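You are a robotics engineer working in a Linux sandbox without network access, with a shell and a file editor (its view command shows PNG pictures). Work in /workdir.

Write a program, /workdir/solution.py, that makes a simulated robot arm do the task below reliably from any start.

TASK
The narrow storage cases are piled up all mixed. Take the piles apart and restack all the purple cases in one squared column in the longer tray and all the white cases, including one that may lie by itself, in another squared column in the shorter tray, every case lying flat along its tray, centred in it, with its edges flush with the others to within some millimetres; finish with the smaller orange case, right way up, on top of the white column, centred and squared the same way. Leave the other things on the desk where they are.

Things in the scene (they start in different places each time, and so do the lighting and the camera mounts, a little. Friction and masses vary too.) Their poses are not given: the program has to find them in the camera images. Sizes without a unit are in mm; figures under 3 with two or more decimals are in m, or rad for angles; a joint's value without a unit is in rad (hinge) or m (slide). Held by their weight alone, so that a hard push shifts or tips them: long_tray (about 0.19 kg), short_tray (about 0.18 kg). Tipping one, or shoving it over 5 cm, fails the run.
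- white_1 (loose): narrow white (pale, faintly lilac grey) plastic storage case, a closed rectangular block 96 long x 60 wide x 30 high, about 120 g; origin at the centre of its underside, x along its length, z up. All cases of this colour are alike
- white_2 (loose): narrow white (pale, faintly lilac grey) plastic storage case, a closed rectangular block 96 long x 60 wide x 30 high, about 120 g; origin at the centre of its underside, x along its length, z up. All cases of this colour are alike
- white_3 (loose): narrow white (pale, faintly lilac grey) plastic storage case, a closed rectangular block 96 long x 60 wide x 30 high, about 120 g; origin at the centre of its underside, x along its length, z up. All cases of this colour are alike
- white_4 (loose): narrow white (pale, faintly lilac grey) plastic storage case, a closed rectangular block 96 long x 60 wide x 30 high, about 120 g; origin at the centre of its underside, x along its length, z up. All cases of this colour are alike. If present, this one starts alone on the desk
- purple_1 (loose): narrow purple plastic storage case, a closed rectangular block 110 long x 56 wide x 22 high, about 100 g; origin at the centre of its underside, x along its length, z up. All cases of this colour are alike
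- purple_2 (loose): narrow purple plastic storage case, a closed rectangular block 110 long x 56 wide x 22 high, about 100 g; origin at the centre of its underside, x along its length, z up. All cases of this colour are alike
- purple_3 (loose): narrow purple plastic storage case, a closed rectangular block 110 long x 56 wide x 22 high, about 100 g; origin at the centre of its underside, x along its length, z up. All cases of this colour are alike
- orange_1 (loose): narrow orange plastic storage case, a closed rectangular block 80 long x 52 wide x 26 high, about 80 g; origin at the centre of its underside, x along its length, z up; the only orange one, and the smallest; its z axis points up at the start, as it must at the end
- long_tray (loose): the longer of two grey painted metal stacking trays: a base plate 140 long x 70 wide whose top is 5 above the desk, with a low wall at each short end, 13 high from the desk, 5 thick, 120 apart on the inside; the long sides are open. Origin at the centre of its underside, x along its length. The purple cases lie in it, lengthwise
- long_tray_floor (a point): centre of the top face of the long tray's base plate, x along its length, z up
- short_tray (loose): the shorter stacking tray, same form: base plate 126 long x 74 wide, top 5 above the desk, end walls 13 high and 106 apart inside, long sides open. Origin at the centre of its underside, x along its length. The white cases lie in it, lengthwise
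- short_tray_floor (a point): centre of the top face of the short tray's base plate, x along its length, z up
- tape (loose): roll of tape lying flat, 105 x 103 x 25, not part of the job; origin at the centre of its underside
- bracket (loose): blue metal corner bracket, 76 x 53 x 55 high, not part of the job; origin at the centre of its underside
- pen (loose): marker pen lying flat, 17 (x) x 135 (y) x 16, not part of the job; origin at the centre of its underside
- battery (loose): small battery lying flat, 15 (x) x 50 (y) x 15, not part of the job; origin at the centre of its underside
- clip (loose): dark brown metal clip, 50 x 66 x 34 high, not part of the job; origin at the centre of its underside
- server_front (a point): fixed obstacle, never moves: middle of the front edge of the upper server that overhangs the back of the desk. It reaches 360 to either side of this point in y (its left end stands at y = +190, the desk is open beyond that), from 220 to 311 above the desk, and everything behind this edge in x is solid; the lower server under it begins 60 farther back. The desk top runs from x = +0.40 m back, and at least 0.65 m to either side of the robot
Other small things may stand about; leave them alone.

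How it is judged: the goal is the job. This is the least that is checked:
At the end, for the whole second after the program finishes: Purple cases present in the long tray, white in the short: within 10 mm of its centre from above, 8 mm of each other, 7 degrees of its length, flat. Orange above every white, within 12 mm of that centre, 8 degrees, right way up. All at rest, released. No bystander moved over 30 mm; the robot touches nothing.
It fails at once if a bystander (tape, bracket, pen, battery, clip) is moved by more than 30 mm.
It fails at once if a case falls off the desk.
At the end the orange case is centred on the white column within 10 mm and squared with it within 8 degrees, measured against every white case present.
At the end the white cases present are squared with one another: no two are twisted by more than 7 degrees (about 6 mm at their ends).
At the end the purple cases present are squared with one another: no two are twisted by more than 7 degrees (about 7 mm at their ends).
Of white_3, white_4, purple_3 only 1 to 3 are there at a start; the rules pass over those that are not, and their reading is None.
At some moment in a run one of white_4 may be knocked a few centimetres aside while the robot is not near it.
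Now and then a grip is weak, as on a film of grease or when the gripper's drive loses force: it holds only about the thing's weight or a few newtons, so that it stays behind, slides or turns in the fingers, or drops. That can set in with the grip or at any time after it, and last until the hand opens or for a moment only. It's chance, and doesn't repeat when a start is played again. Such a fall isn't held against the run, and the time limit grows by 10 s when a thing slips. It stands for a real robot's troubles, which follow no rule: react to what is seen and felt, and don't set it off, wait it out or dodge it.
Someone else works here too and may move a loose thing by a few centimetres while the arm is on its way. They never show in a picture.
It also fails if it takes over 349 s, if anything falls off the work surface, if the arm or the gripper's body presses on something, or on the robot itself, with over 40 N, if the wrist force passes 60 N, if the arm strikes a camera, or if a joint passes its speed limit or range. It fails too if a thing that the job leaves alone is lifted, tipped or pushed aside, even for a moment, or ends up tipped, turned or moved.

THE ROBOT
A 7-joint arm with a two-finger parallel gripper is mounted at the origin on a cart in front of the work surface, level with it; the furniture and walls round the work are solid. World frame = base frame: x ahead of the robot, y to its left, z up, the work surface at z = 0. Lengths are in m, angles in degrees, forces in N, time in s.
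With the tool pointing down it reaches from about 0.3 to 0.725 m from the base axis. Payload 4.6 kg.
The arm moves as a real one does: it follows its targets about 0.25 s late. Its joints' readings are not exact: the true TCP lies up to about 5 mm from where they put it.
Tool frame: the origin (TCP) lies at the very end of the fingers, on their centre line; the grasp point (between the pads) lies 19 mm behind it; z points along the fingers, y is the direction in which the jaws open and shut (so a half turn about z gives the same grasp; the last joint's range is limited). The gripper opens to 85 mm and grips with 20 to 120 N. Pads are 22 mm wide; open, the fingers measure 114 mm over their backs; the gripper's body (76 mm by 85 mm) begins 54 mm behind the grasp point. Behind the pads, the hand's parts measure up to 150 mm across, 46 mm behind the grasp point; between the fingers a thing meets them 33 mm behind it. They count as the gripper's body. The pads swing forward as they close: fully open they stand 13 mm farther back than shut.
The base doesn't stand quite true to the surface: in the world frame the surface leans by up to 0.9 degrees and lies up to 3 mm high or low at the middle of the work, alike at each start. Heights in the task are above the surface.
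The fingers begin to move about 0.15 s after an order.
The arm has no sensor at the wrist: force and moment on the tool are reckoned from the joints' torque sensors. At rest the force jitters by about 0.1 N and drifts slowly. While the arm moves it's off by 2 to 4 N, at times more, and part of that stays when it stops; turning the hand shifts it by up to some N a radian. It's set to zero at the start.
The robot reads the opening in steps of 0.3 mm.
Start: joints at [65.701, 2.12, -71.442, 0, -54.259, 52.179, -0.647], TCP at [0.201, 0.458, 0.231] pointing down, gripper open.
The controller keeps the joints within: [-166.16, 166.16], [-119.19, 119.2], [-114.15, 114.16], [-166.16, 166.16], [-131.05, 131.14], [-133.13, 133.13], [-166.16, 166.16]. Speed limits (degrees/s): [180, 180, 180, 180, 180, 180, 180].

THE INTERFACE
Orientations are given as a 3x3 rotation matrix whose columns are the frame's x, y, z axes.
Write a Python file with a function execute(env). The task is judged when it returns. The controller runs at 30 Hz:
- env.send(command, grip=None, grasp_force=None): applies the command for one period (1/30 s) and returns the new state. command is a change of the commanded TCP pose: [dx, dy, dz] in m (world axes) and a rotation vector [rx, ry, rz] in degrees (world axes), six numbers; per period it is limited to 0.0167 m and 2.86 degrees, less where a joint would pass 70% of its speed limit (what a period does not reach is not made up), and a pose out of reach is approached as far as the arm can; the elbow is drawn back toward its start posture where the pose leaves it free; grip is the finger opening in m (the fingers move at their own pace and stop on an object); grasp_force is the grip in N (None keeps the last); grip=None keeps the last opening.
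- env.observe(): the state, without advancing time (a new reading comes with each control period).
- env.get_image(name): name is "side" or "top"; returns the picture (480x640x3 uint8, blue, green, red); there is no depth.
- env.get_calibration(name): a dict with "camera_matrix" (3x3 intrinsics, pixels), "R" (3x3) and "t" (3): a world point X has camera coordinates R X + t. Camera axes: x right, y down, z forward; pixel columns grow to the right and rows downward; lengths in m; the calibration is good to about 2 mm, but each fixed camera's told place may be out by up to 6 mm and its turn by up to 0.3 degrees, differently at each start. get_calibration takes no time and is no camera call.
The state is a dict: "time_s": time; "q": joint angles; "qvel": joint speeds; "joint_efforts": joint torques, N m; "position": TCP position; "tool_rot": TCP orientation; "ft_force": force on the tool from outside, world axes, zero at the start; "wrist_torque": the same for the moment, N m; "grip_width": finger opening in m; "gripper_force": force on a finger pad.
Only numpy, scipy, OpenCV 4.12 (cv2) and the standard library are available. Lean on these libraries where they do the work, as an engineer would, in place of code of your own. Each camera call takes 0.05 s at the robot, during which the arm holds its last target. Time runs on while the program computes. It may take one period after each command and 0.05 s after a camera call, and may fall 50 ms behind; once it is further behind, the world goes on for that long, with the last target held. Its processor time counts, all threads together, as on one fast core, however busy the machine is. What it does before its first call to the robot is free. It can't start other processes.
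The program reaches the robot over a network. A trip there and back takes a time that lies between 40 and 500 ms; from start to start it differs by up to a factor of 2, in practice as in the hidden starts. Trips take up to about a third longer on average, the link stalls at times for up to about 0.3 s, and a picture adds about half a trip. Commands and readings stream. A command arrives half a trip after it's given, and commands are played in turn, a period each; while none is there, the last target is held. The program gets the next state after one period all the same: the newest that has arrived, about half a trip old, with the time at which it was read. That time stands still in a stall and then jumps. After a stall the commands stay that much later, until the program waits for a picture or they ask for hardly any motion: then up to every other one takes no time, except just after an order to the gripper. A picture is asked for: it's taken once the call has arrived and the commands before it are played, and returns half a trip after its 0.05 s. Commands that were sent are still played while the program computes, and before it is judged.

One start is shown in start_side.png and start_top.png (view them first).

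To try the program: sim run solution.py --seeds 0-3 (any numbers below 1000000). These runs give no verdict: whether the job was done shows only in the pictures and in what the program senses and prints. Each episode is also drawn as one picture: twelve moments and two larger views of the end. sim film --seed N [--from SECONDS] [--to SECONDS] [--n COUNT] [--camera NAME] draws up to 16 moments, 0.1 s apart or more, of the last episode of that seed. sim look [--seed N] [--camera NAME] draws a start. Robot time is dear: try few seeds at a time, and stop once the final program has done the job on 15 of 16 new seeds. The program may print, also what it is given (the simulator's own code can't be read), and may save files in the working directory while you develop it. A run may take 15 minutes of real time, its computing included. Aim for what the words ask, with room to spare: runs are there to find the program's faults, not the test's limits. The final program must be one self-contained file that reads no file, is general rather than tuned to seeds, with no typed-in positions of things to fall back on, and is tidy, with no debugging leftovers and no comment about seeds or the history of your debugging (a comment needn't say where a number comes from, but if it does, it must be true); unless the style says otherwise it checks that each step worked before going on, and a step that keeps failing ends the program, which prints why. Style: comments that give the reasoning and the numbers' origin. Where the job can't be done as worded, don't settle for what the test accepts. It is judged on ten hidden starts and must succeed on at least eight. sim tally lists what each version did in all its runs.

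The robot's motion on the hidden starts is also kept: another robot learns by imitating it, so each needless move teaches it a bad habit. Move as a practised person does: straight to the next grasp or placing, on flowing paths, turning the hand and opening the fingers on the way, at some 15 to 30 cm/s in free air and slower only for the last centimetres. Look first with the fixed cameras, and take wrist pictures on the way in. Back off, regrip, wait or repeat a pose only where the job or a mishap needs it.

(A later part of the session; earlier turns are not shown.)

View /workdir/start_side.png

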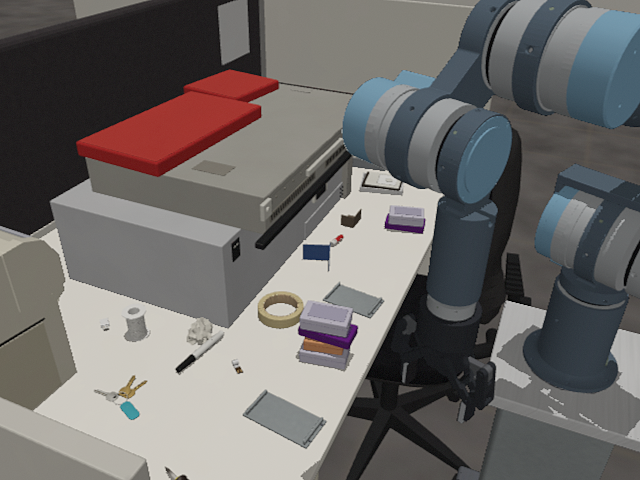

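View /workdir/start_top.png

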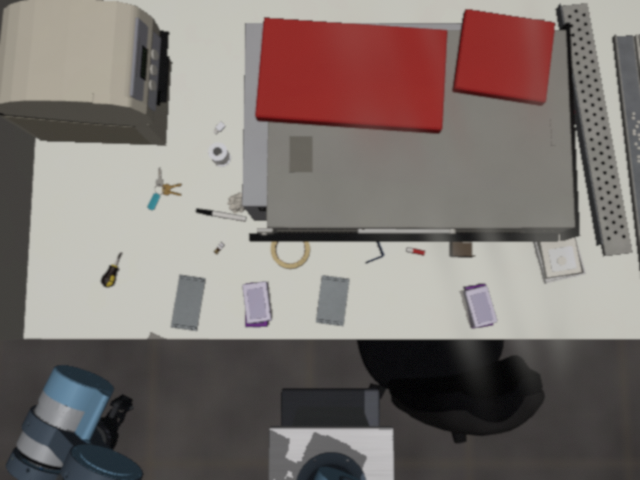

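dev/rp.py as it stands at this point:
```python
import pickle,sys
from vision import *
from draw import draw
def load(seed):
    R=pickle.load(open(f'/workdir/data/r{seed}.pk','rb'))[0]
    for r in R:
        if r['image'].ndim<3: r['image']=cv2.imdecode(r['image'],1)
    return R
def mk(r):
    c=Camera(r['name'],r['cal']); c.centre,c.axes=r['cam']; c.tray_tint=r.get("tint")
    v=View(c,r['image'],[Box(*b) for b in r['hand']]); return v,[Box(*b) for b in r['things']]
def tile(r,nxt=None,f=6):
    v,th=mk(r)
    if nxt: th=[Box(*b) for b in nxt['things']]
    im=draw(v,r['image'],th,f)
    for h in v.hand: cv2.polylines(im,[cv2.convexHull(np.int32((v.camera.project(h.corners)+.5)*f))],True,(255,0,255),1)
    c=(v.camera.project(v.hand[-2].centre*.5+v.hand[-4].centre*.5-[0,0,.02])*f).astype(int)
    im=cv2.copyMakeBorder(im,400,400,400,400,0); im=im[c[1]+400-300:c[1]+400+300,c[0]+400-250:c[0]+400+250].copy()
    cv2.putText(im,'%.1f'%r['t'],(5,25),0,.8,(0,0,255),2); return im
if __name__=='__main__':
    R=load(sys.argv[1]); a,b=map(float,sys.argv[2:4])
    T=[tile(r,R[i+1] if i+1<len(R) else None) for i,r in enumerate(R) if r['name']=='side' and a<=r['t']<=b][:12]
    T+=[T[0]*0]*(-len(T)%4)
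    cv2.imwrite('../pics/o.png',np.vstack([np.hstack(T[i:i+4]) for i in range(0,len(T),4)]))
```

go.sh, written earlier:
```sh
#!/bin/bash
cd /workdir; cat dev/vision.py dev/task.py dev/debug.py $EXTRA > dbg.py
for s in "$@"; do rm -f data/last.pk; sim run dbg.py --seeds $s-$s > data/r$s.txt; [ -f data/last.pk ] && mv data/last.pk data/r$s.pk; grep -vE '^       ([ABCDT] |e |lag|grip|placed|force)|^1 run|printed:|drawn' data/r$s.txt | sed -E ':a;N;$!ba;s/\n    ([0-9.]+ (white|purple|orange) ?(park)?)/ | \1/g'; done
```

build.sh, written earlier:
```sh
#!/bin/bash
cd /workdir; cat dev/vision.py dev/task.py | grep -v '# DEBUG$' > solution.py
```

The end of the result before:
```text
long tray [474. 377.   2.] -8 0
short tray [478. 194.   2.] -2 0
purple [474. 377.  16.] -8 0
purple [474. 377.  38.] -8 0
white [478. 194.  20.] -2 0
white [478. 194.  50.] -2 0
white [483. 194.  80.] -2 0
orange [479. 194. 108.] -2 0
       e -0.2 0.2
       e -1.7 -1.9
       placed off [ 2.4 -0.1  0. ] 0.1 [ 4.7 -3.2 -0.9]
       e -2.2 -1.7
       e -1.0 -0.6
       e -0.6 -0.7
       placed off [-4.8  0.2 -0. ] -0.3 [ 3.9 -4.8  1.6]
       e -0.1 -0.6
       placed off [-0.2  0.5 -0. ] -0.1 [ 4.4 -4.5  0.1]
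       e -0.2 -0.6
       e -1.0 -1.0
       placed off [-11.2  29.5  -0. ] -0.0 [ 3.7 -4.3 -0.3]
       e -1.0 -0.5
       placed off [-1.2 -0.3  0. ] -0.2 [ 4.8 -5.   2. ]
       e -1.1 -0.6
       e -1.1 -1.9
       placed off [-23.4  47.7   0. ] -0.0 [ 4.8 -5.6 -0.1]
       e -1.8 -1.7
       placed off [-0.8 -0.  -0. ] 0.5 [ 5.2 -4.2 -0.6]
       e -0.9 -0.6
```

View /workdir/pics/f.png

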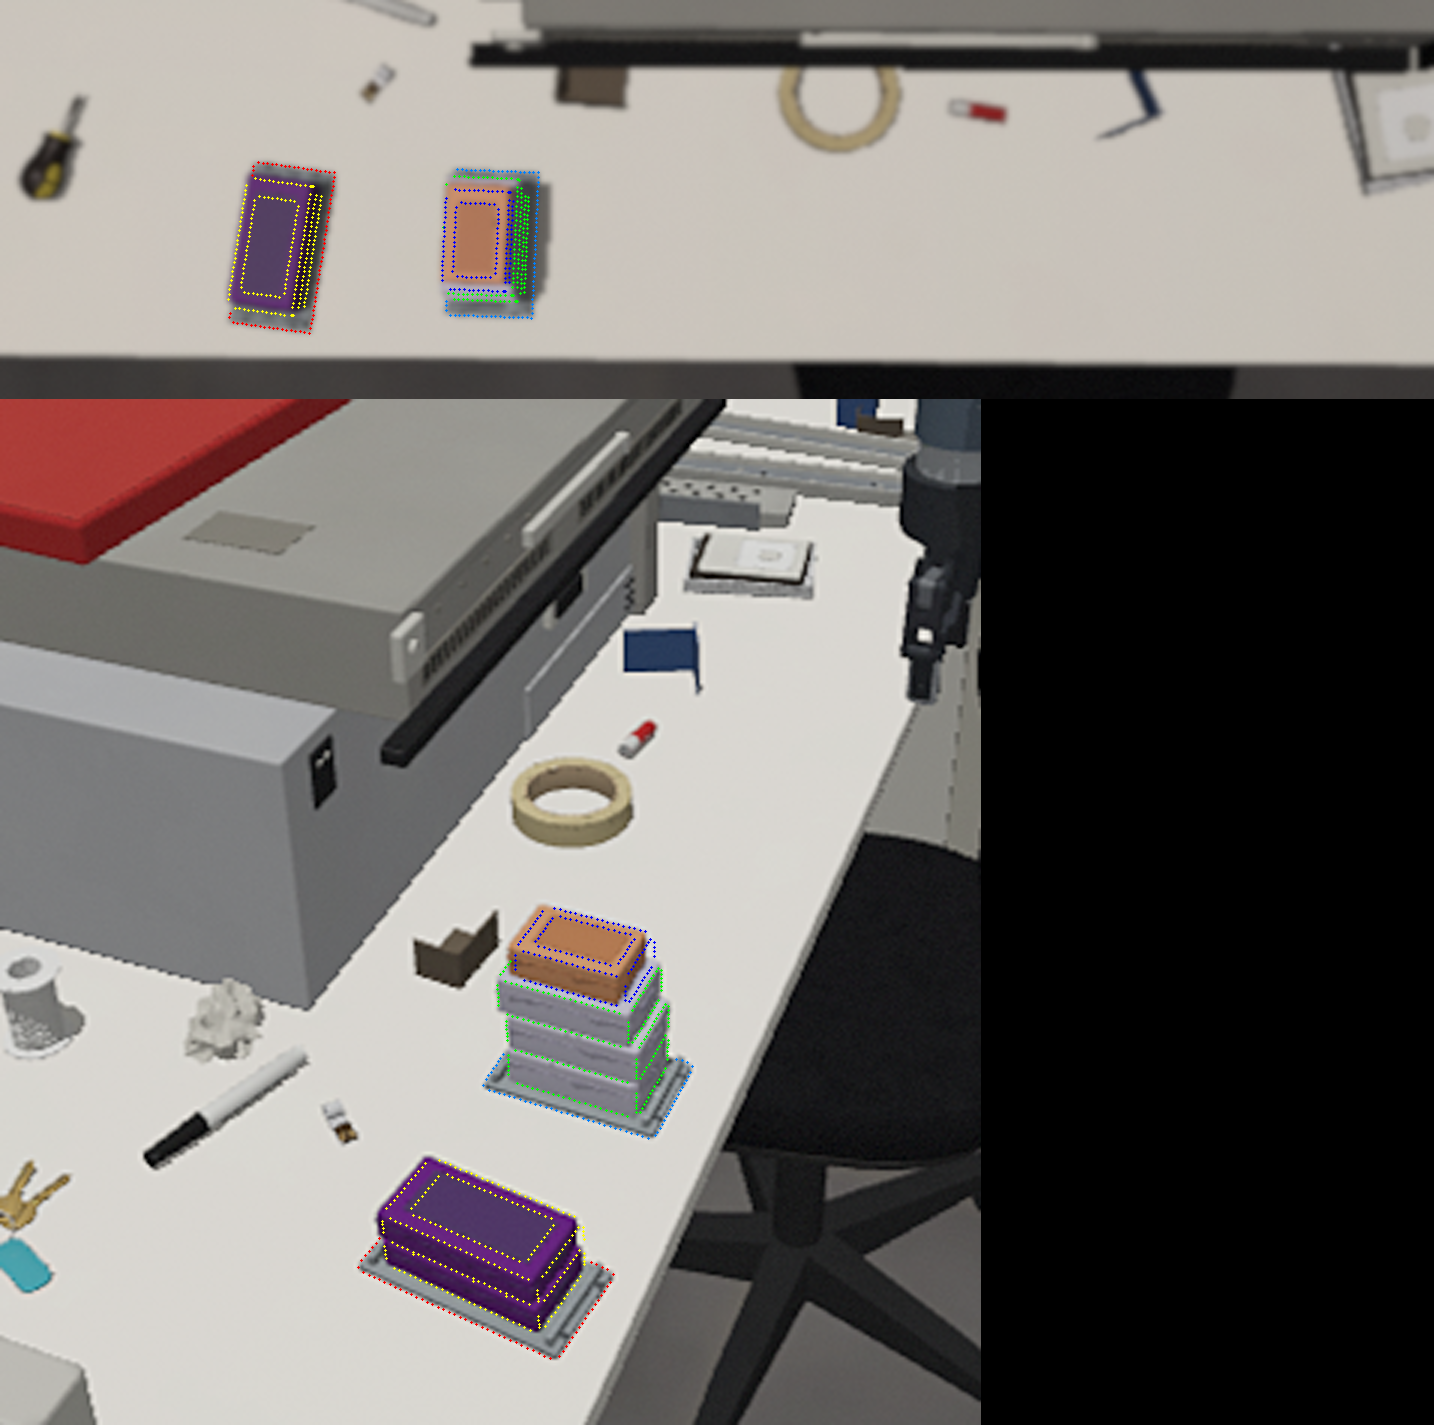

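```bash
cd /workdir; dev/build.sh; python -m pyflakes solution.py; awk 'length>108' solution.py; md5sum solution.py; sim run solution.py --seeds 200-203
```

```text
e9496130a9fef95b791921cb5a299492  solution.py
seed 200: ran (85.2 s, 6.88 s of it while the program computed)
  peaks (forces smoothed over 0.04 s; joint_speed as a share of its limit): {'wrist_N': 18.34, 'joint_speed': 0.26}
  printed:
    Done: both columns stand squared in their trays.
seed 201: ran (71.55 s, 5.44 s of it while the program computed)
  peaks (forces smoothed over 0.04 s; joint_speed as a share of its limit): {'wrist_N': 22.86, 'joint_speed': 0.2}
  printed:
    Done: both columns stand squared in their trays.
seed 202: ran (64.03 s, 4.05 s of it while the program computed)
  peaks (forces smoothed over 0.04 s; joint_speed as a share of its limit): {'wrist_N': 17.52, 'joint_speed': 0.24}
  printed:
    Done: both columns stand squared in their trays.
seed 203: ran (69.69 s, 4.55 s of it while the program computed)
  peaks (forces smoothed over 0.04 s; joint_speed as a share of its limit): {'wrist_N': 16.69, 'joint_speed': 0.24}; upsets: ['short_tray was moved 23 mm at 3.2 s']
  printed:
    Done: both columns stand squared in their trays.
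seed 200 drawn, picture: /workdir/pics/film_59_200.png
seed 201 drawn, picture: /workdir/pics/film_59_201.png
seed 202 drawn, picture: /workdir/pics/film_59_202.png
seed 203 drawn, picture: /workdir/pics/film_59_203.png
4 run
```

```bash
cd /workdir; cat > dev/ends.py <<'E'
import cv2,sys,glob,numpy as np
T=[]
for s in sys.argv[1:]:
    f=max(glob.glob(f'/workdir/pics/film_*_{s}.png'),key=lambda n:int(n.split('_')[1])); im=cv2.imread(f)
    top=cv2.resize(im[860:1000,120:520],(500,175),interpolation=cv2.INTER_CUBIC); side=cv2.resize(im[815:1125,820:1045],(500,689),interpolation=cv2.INTER_CUBIC)
    t=np.vstack([top,side]); cv2.putText(t,s,(5,200),0,.9,(0,0,255),2); T.append(t)
cv2.imwrite('/workdir/pics/z.png',np.hstack(T))
E
python dev/ends.py 200 201 202 203
```

View /workdir/pics/z.png

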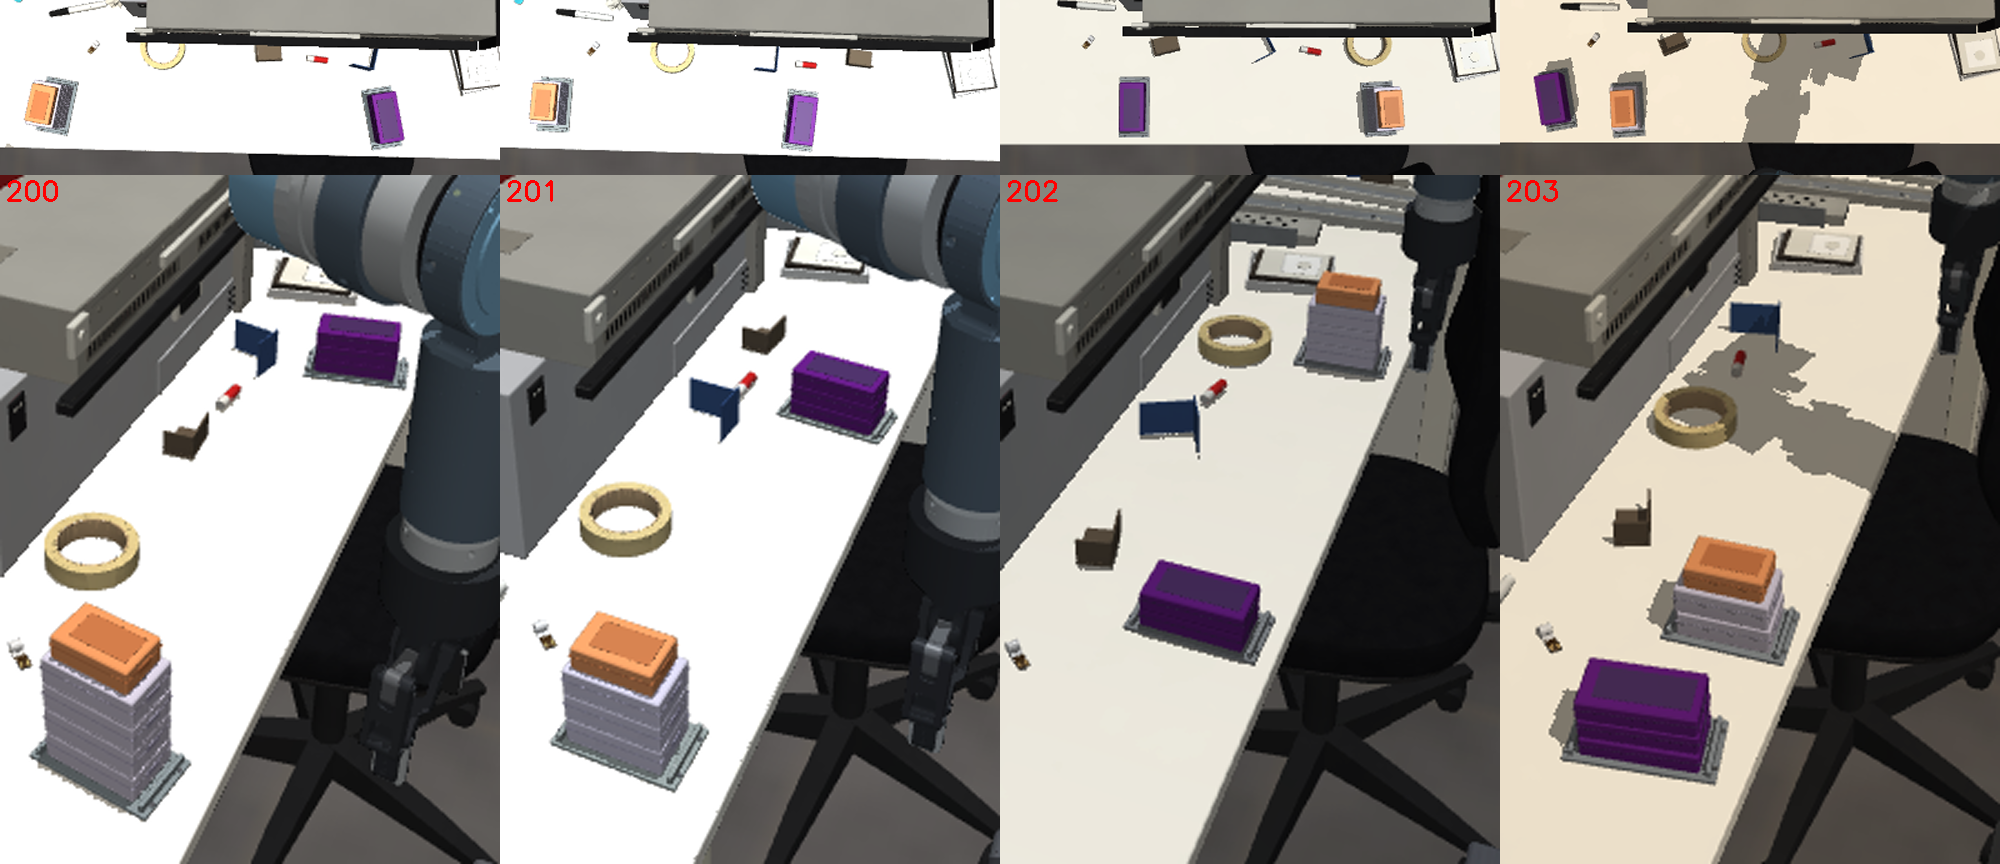

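```bash
cd /workdir; sim run solution.py --seeds 204-207 | grep -v drawn; python dev/ends.py 204 205 206 207
```

View /workdir/pics/z.png

```text
seed 204: ran (64.53 s, 4.26 s of it while the program computed)
  peaks (forces smoothed over 0.04 s; joint_speed as a share of its limit): {'wrist_N': 22.32, 'joint_speed': 0.22}
  printed:
    Done: both columns stand squared in their trays.
seed 205: ran (59.49 s, 3.95 s of it while the program computed)
  peaks (forces smoothed over 0.04 s; joint_speed as a share of its limit): {'wrist_N': 17.87, 'joint_speed': 0.37}; upsets: ['short_tray was moved 21 mm at 3.6 s']
  printed:
    Done: both columns stand squared in their trays.
seed 206: ran (83.99 s, 5.72 s of it while the program computed)
  peaks (forces smoothed over 0.04 s; joint_speed as a share of its limit): {'wrist_N': 16.61, 'joint_speed': 0.26}; upsets: ['short_tray was moved 22 mm at 16.2 s', 'white_4 knocked at 54.8 s']
  printed:
    23.6 s: the grip feels weak; gripping again
    Done: both columns stand squared in their trays.
seed 207: ran (194.17 s, 15.0 s of it while the program computed)
  peaks (forces smoothed over 0.04 s; joint_speed as a share of its limit): {'wrist_N': 54.52, 'joint_speed': 0.31}; upsets: ['white_4 knocked at 8.0 s', 'short_tray was moved 16 mm at 10.1 s']
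  printed:
    6.2 s: the grip feels weak; gripping again
    63.6 s: the grip feels weak; gripping again
    139.7 s: the jaws shut to 50 mm on the white case; looking again
    148.4 s: the jaws shut to 50 mm on the white case; looking again
    157.0 s: the jaws shut to 50 mm on the white case; looking again
    165.6 s: the jaws shut to 50 mm on the white case; looking again
    174.2 s: the jaws shut to 50 mm on the white case; looking again
    182.9 s: the jaws shut to 50 mm on the white case; looking again
    191.5 s: the jaws shut to 50 mm on the white case; looking again
    Stopped: seven tries in a row failed, the last because the jaws shut to 50 mm on the white case.
4 run
```

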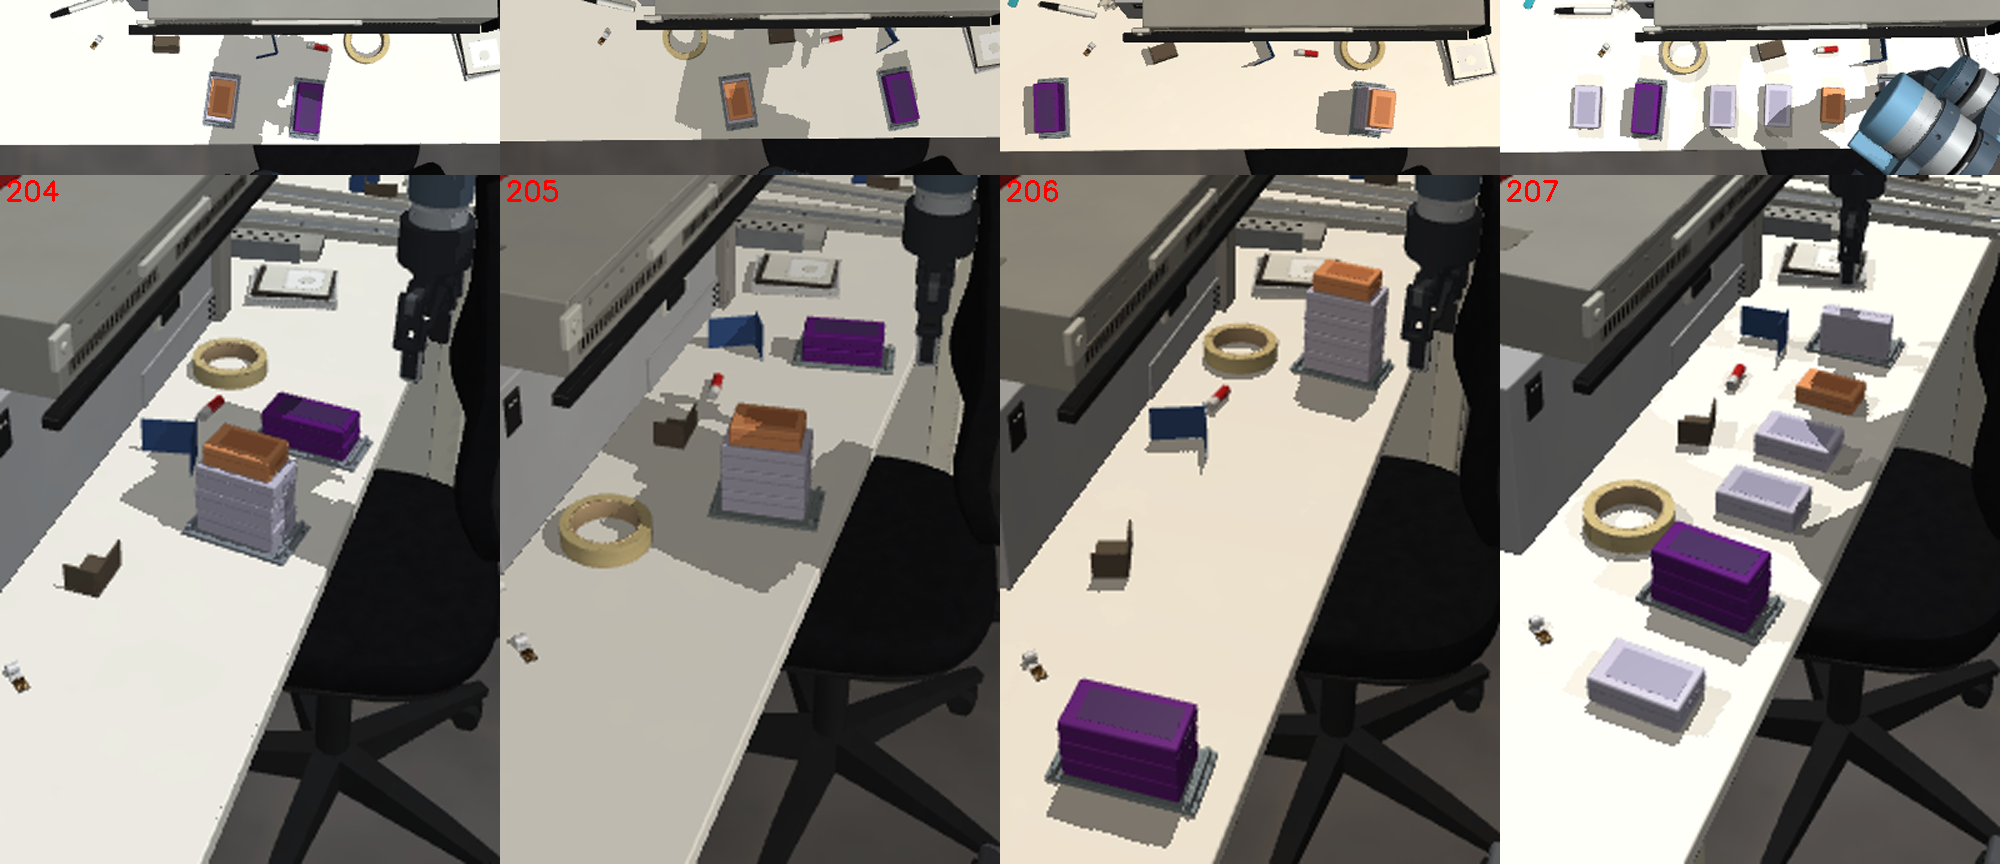

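```bash
cd /workdir; cp $(ls -t pics/film_*_207.png | head -1) pics/m.png; sim film --seed 207 --from 70 --to 145 --n 16; ls -t pics | head -2
```

View /workdir/pics/m.png

```text
picture: /workdir/pics/part_2_207.png
part_2_207.png
m.png
```

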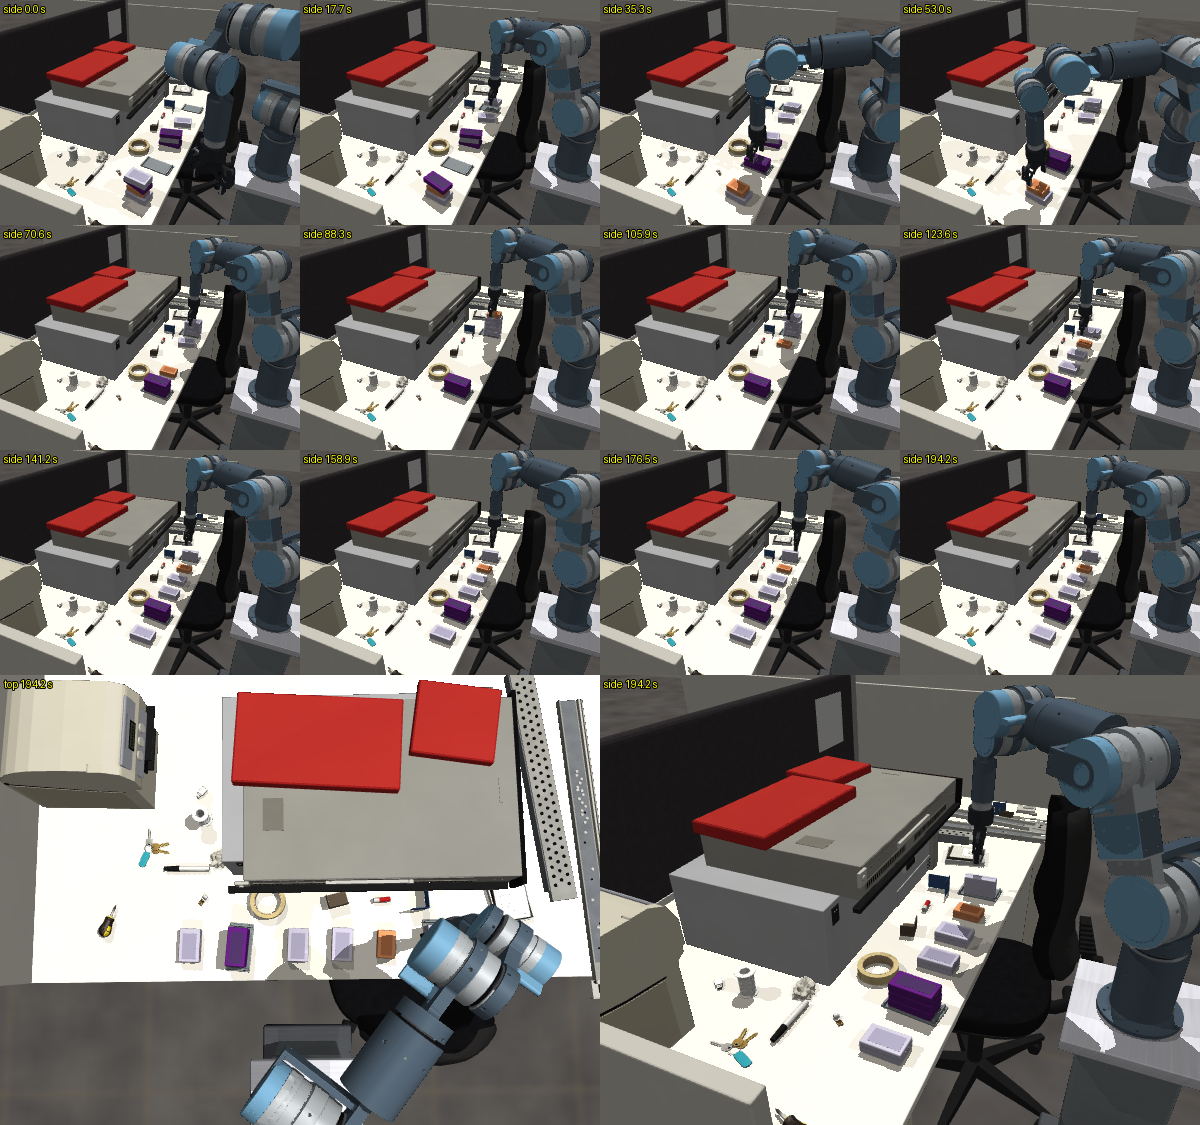

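```bash
cd /workdir; sim film --seed 207 --from 10 --to 17 --n 4; sim film --seed 207 --from 36 --to 93 --n 4 --camera top;  sim film --seed 207 --from 133 --to 140 --n 4; python -c "
import cv2
for i in (2,3,4,5): print(cv2.imread(f'pics/part_{i}_207.png').shape)"
```

```bash
cd /workdir/dev; ./go.sh 207; head -40 ../data/r207.txt
```

```text
picture: /workdir/pics/part_3_207.png
picture: /workdir/pics/part_4_207.png
picture: /workdir/pics/part_5_207.png
(900, 1200, 3)
(900, 1200, 3)
(900, 1200, 3)
(900, 1200, 3)
```

```text
seed 207: ran (88.06 s, 5.97 s of it while the program computed)
  peaks (forces smoothed over 0.04 s; joint_speed as a share of its limit): {'wrist_N': 18.02, 'joint_speed': 0.31}; upsets: ['white_4 knocked at 8.0 s', 'short_tray was moved 16 mm at 11.4 s']
    [['l', 0.19], ['s', -0.39], ['w', 'o', 'p', 'w', 0.38], ['p', 'w', 'p', 0.0], ['w', -0.2]] | 0.6 white 
    6.1 s: the grip feels weak; gripping again
    7.4 s: the grip feels weak; gripping again
    moved ['short tray'] 120 95
    moved ['white'] 191 37 | 14.3 purple  | 22.5 purple  | 29.9 white  | 37.9 purple  | 46.1 orange park | 54.2 white  | 64.8 white  | 72.2 orange 
    looked [['l', 'p', 'p', 'p'], ['s', 'w', 'w', 'w', 'w', 'o']] missing []
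    Done: both columns stand squared in their trays.
seed 207: ran (88.06 s, 5.97 s of it while the program computed)
  peaks (forces smoothed over 0.04 s; joint_speed as a share of its limit): {'wrist_N': 18.02, 'joint_speed': 0.31}; upsets: ['white_4 knocked at 8.0 s', 'short_tray was moved 16 mm at 11.4 s']
  printed:
    [['l', 0.19], ['s', -0.39], ['w', 'o', 'p', 'w', 0.38], ['p', 'w', 'p', 0.0], ['w', -0.2]]
    0.6 white 
       A [476.6 377.1  93. ] -7.9 [0.81 0.88 0.88]
       grasp [ -0.   0. -10.] 0.085
       force 3.9 [-2.4 -2.9  0. ]
    6.1 s: the grip feels weak; gripping again
       force 7.7 [-1.9 -2.5 -0.1]
    7.4 s: the grip feels weak; gripping again
       force 22.2 [-1.9 -2.9  1.2]
       B [476.7 376.1  93. ] -7.9 [0.49 0.86 0.86]
       e -1.3 0.0
       C [ 471.7 -380.8   57.9] -0.9 [0.64 0.78 0.88]
       grip [ 0.   0.  -9.6] [  2.3   0.  -11.3] 0.1
    moved ['short tray'] 120 95
    moved ['white'] 191 37
       eased 10.7
       D [ 485.9 -389.2   20. ] 0.3 [0.64 0.81 0.75]
       placed off [ 0.5 -1.8  0. ] 0.4 [-2.4 -1.5  0.2]
       e -2.1 -0.3
    14.3 purple 
       A [475.3   1.7  63. ] 13.3 [0.89 0.91 0.97]
       grasp [-0. -0. -8.] 0.085
       force 20.0 [-4.2 -1.1  7.3]
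       B [475.8   0.7  63. ] 13.5 [0.68 0.89 0.98]
       e -2.6 -1.5
       C [471.6 184.5  47.2] -5.4 [0.54 0.85 0.91]
       grip [-1.6  0.  -7.5] [ -3.    0.2 -11.3] 0.1
       eased 9.2
       D [473.9 188.   16. ] -5.9 [0.57 0.88 0.93]
       placed off [ 0.8  0.1 -0. ] -0.1 [-3.  -1.4  0.1]
       e -1.7 -1.6
    22.5 purple 
       A [481.4 374.5  67. ] -18.6 [0.83 0.87 0.96]
       grasp [ 0. -0. -8.] 0.085
       force 20.7 [-4.2 -3.8 14.1]
       B [481.6 374.6  67. ] -18.6 [0.54 0.89 0.94]
       e -1.5 -1.1
```

```bash
cd /workdir/dev; python rp.py 207 11 30; python - <<'E'
import cv2,numpy as np
T=[]
for n,(x,y) in (('3',(330,170)),('5',(330,170)),('4',(400,220))):
    im=cv2.imread(f'../pics/part_{n}_207.png')
    T.append(np.hstack([cv2.resize(im[r+y:r+y+90,c+x:c+x+100],None,fx=4,fy=4,interpolation=cv2.INTER_CUBIC) for r in (0,450) for c in (0,600)]))
cv2.imwrite('../pics/z.png',np.vstack(T))
E
```

View /workdir/pics/z.png

View /workdir/pics/o.png

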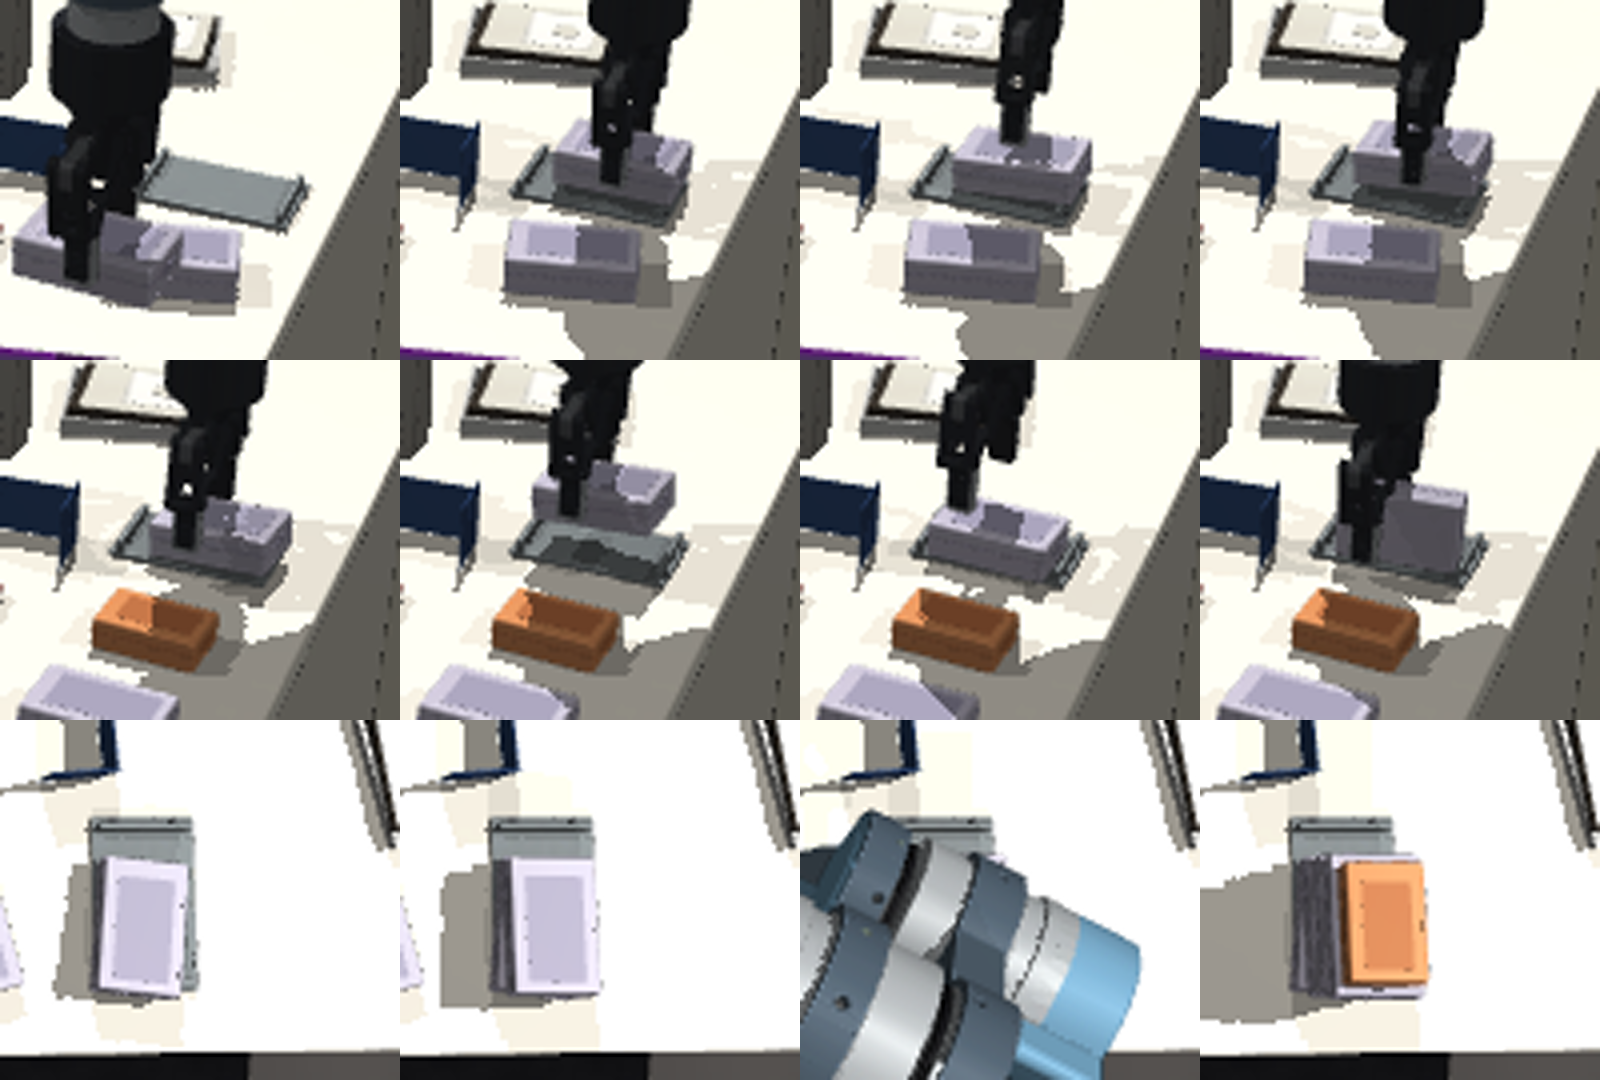

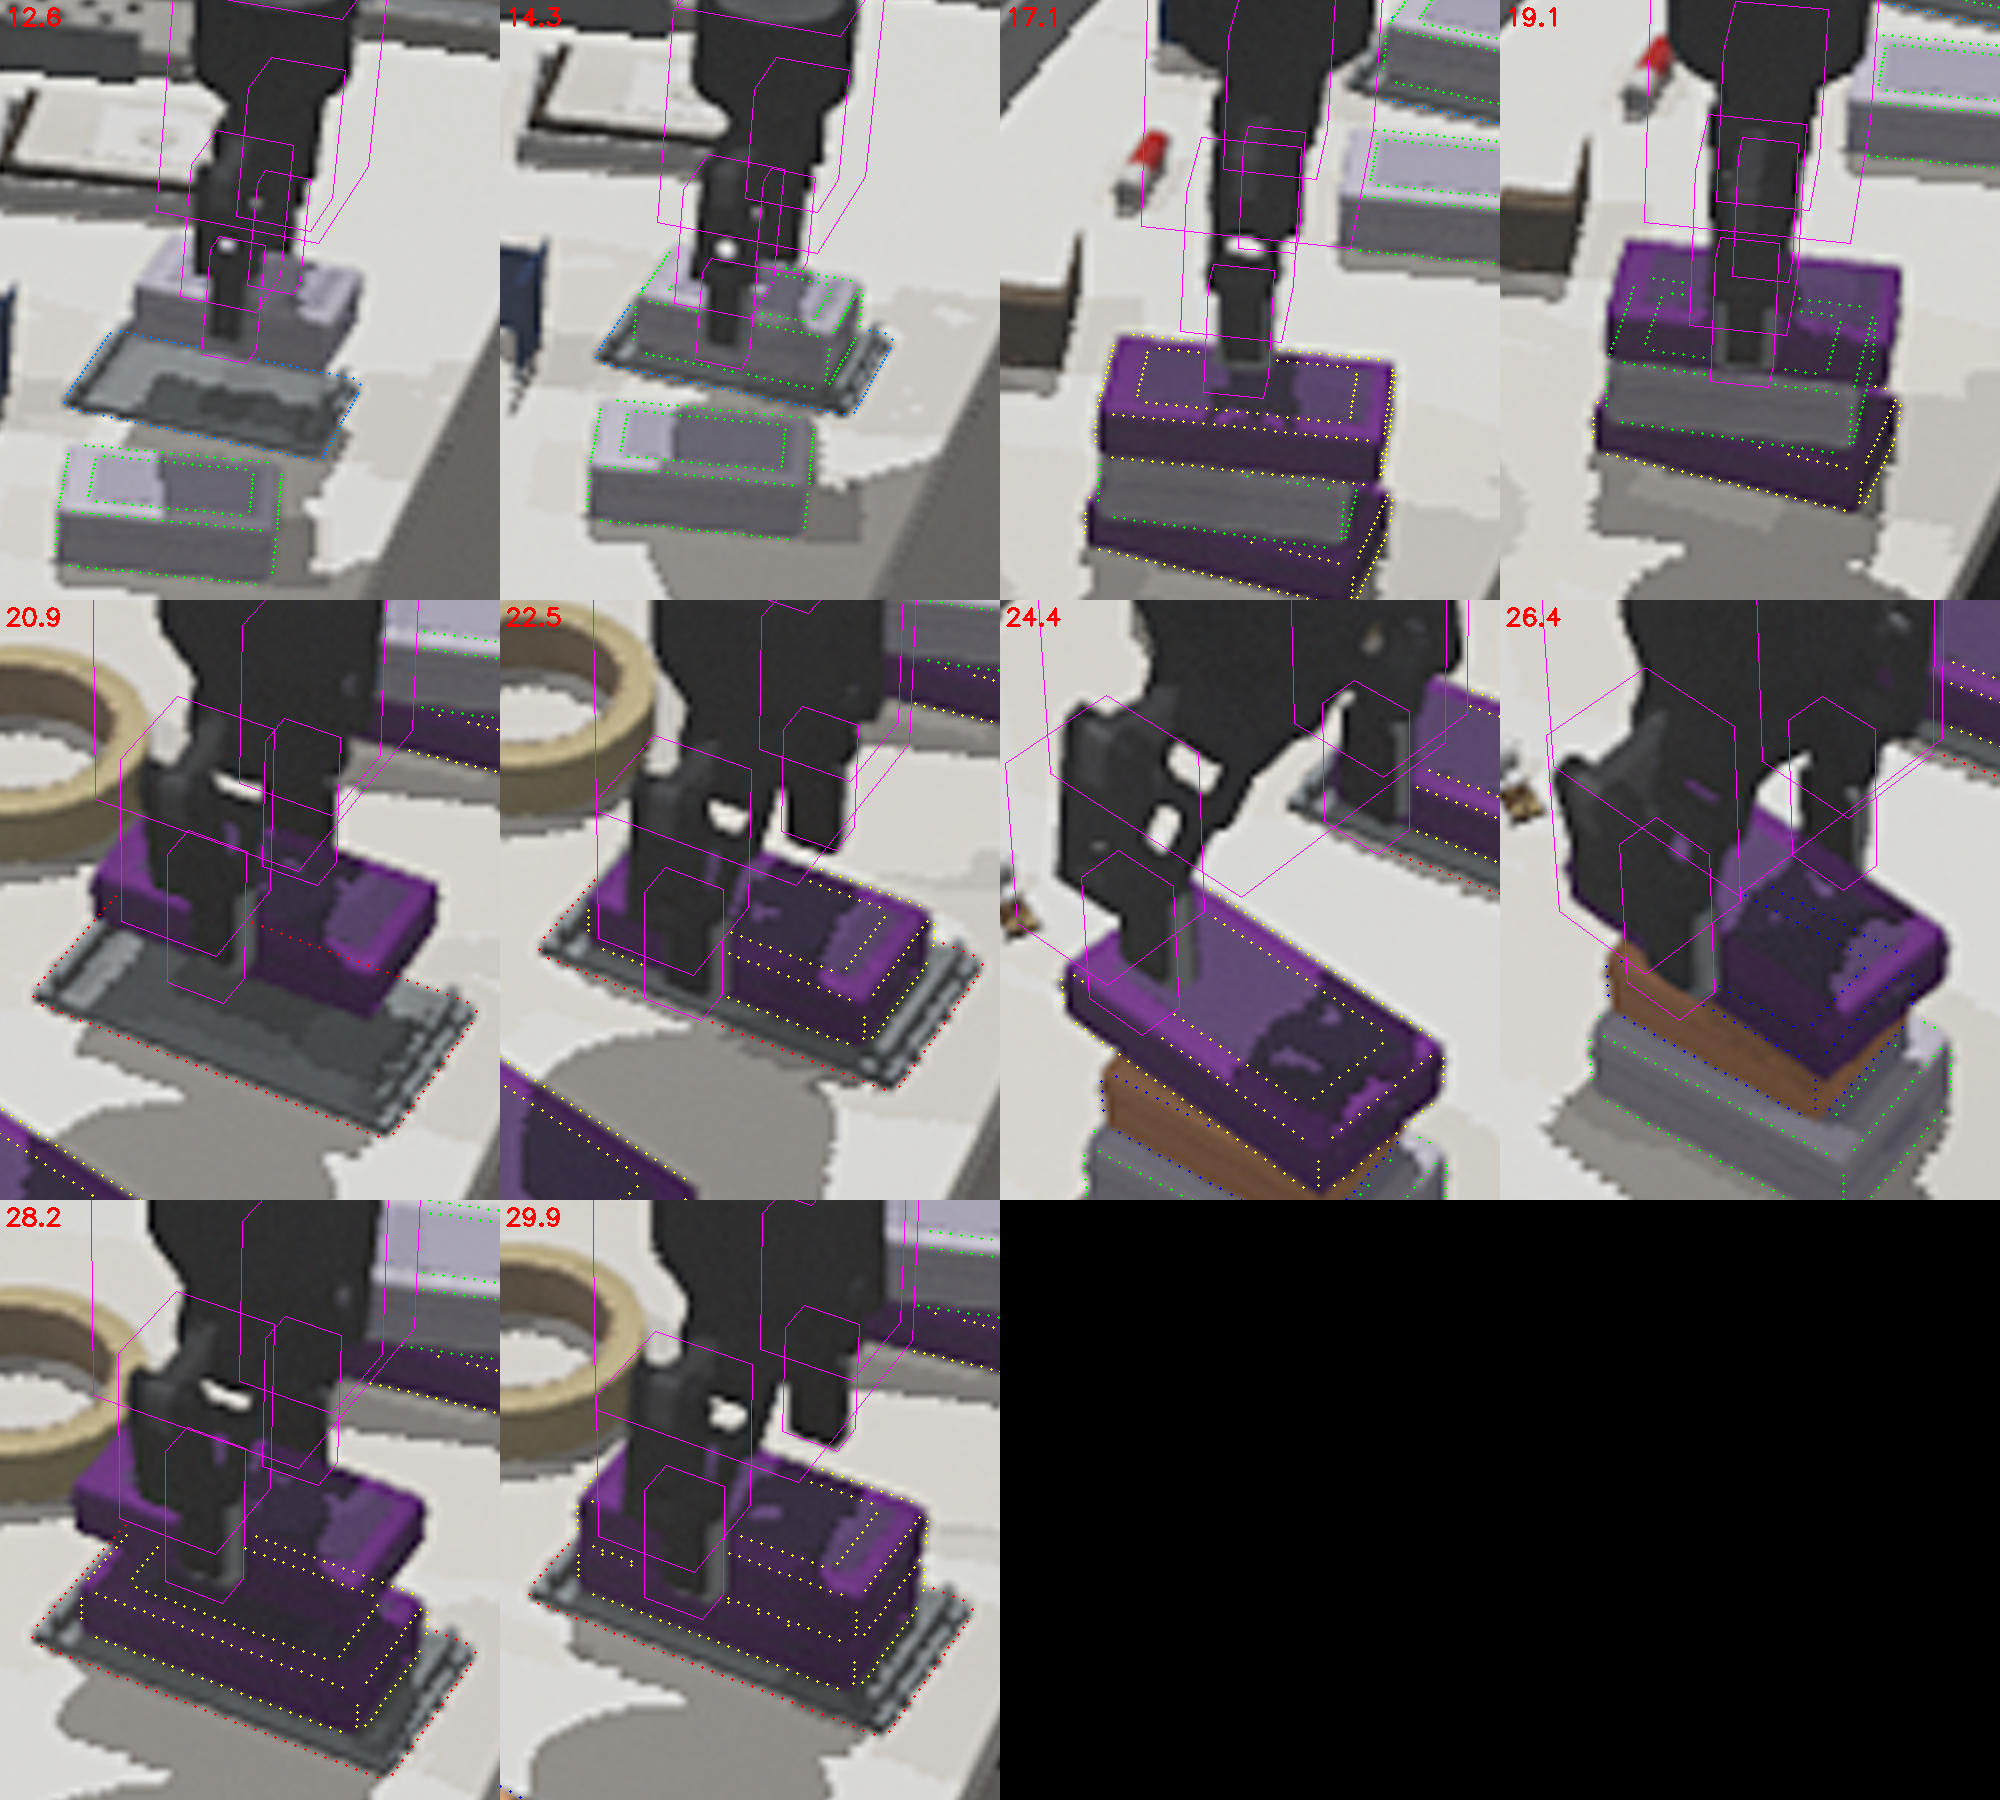

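```bash
cd /workdir/dev; cat > t9.py <<'E'
from rp import *
def hovers(seed):
    R=load(seed)
    for i,r in enumerate(R[2:-1],2):
        if r['name']!='side' or r['state']['grip_width']>.065 or len(r['things'])>=len(R[2]['things']): continue
        v,th=mk(r); s=Scene(); s.things=th; tcp=v.hand[-2].centre*.5+v.hand[-4].centre*.5
        k=min(CASES,key=lambda k:abs(SIZE[k][1]-r['state']['grip_width'])); tr=s.tray(k)
        if abs(tr.centre[1]-tcp[1])>.06 or s.over(tr): continue
        pt=DESK_LEAN.T@(r['state']['position']-DESK_ORIGIN); c=Box(k,pt+[0,0,.009],spin(tr.yaw))
        c=search([c],[v],th,.02,0,rise=.0,toll=300)[1][0]; v.hand.append(c)
        truth=[Box(*b) for b in R[i+1]['things'] if b[0]==tr.kind][0]
        yield r,v,s,tr,truth
if __name__=='__main__':
  for seed in sys.argv[1:]:
    for r,v,s,tr,truth in hovers(seed):
        out=[];G=[]
        for d in [(0,0)]+[(.015*np.cos(a),.015*np.sin(a)) for a in np.arange(8)*np.pi/4]:
            tr.take_pose(truth.moved((*d,0)))
            sc,(p,),stay=search([tr],[v],s.things,NUDGE,20,toll=500); tr.take_pose(p); refine([tr],[v],s.things)
            out.append(1e3*(tr.centre-truth.centre)[:2]); G.append(sc-stay)
        out=np.array(out); print(seed,'%.0f'%r['t'],tr.kind[0],'y%.2f'%truth.centre[1],round(sc),'still',out[0].round(1),round(G[0]),'| worst',abs(out[1:]).max(0).round(1),np.round(G[1:]))
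E
python t9.py 0 3 5 6 7 8 9 10 11 12 13 14 15 16 102 207
```

```text
0 8 s y0.19 298 still [ 0.  -0.2] 0 | worst [0.1 0.3] [ 84. 163. 121. 150.  78. 133.  94. 103.]
0 33 l y0.38 375 still [ 0.  -0.4] 0 | worst [0.1 0.4] [116. 219. 167. 211.  97. 198. 145. 152.]
0 84 s y0.19 254 still [-0.  -0.3] 0 | worst [0.  0.3] [ 71. 142. 112. 136.  67. 128. 104. 105.]
3 9 l y0.38 271 still [-69.3 -11.6] 17 | worst [69.4 12. ] [ 94. 169. 165. 161.  38. 130. 117. 137.]
3 30 s y0.21 223 still [ 0.5 -0.5] 0 | worst [0.5 0.5] [ 71. 125.  60.  65.   7.  75.  84. 115.]
5 9 s y-0.00 182 still [-0.1 -1.2] 0 | worst [15.7 77.3] [31. 64. 34. 77. 75. 92. 70. 60.]
5 17 l y0.19 272 still [-16.6  73. ] 64 | worst [19.4 73. ] [105. 117.  97. 143. 117. 146. 135. 139.]
6 8 l y0.00 193 still [-0.  -0.6] 0 | worst [0.1 0.7] [ 72. 108.  66.  64.  12.  42.  69.  91.]
6 17 s y0.37 293 still [ 0.6 -0.1] 0 | worst [85.2  7.5] [ 96. 164. 122. 147.  57. 107.  97. 148.]
7 8 l y-0.19 157 still [ 0.2 -1.1] 0 | worst [39.4 73.6] [46. 61. 30. 52. 31. 46. 50. 52.]
7 24 s y0.19 238 still [ 0.1 -0.6] 0 | worst [40.1 40.7] [ 55.  63.  25.  47.  31. 101.  90.  87.]
8 18 s y-0.19 170 still [-0.1  0.7] 9 | worst [0.2 1.3] [52. 65. 48. 40. 41. 48. 45. 35.]
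8 27 l y-0.38 3 still [-1.1 -5.9] 16 | worst [ 1.4 10.9] [56. 89. 49. 83. 24. 27.  7. 25.]
8 36 l y-0.38 135 still [-0.5 -1.7] 0 | worst [0.5 1.9] [40. 83. 59. 93. 27. 48. 48. 50.]
9 8 l y-0.18 155 still [ 0.6 -1.2] 0 | worst [0.7 1.3] [51. 95. 82. 72. 33. 55. 71. 58.]
9 17 s y-0.39 134 still [-0.4 -1.5] 0 | worst [0.5 1.7] [44. 68. 53. 62. 38. 27. 28. 51.]
10 8 s y0.01 198 still [ 0.5 -1. ] 0 | worst [0.5 1.2] [ 57. 109.  66. 100.  61.  85.  76.  94.]
10 23 l y0.38 275 still [ 0.2 -0.8] 0 | worst [0.2 0.8] [127. 209. 139. 162.  67. 137. 133. 188.]
11 41 l y-0.00 179 still [ 1.5 -0.2] 0 | worst [1.5 0.3] [ 57. 115. 102. 108.  49.  87.  87.  83.]
11 51 s y-0.38 131 still [ 0.8 -0.1] 0 | worst [0.9 0.4] [36. 61. 55. 77. 31. 56. 37. 60.]
12 9 l y-0.00 194 still [ 0.3 -0.9] 0 | worst [0.3 1. ] [ 48. 128.  96. 105.  48.  98.  87.  49.]
12 17 s y0.39 318 still [ 0.1 -0.4] 0 | worst [0.1 0.5] [118. 187. 148. 196.  98. 197. 151. 144.]
13 18 s y-0.22 149 still [ 1.  -1.2] 1 | worst [1.1 1.2] [37. 86. 67. 71. 22. 68. 55. 34.]
13 35 l y0.18 239 still [ 0.4 -0.4] 0 | worst [0.5 0.5] [ 64. 155. 113. 140.  46. 107.  91. 112.]
13 42 l y0.18 24 still [ 0.4 -0.5] 0 | worst [0.4 0.6] [ 73. 164. 122. 136.  46. 112.  75. 113.]
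14 9 l y0.00 191 still [-0.2 -0.7] 0 | worst [0.3 0.9] [ 54. 100.  88.  98.  45.  87.  68.  66.]
14 27 s y0.19 266 still [ 0.4 -1.6] 0 | worst [0.4 1.6] [ 91. 159. 111. 146.  71. 123.  99. 111.]
15 10 s y-0.38 126 still [ 0.1 -2.2] 3 | worst [0.1 2.4] [41. 89. 60. 79. 54. 37. 35. 55.]
15 28 l y-0.18 154 still [ 0.1 -1.7] 0 | worst [0.1 1.8] [ 51. 108.  80. 102.  43.  54.  65.  44.]
16 18 l y0.19 239 still [ 0.6 -0.3] 0 | worst [0.6 0.4] [ 80. 156. 119. 162.  71. 108. 100. 110.]
16 27 s y-0.00 215 still [ 0.5 -0.6] 0 | worst [0.6 0.8] [ 61. 106.  55.  85.  55.  95.  60.  77.]
102 9 l y-0.39 127 still [ 0.3 -0.8] 0 | worst [0.5 1.1] [27. 62. 48. 65. 44. 38. 43. 54.]
102 18 s y0.39 382 still [ 0. -0.] 0 | worst [0.1 0. ] [116. 221. 158. 214.  98. 205. 163. 179.]
207 13 s y-0.39 121 still [-0.  0.] 1 | worst [0.2 0.3] [37. 61. 42. 46. 23. 31. 32. 48.]
207 21 l y0.19 238 still [-0.1 -0.7] 0 | worst [0.2 0.8] [ 71. 130. 102. 138.  60. 117. 100.  81.]
```

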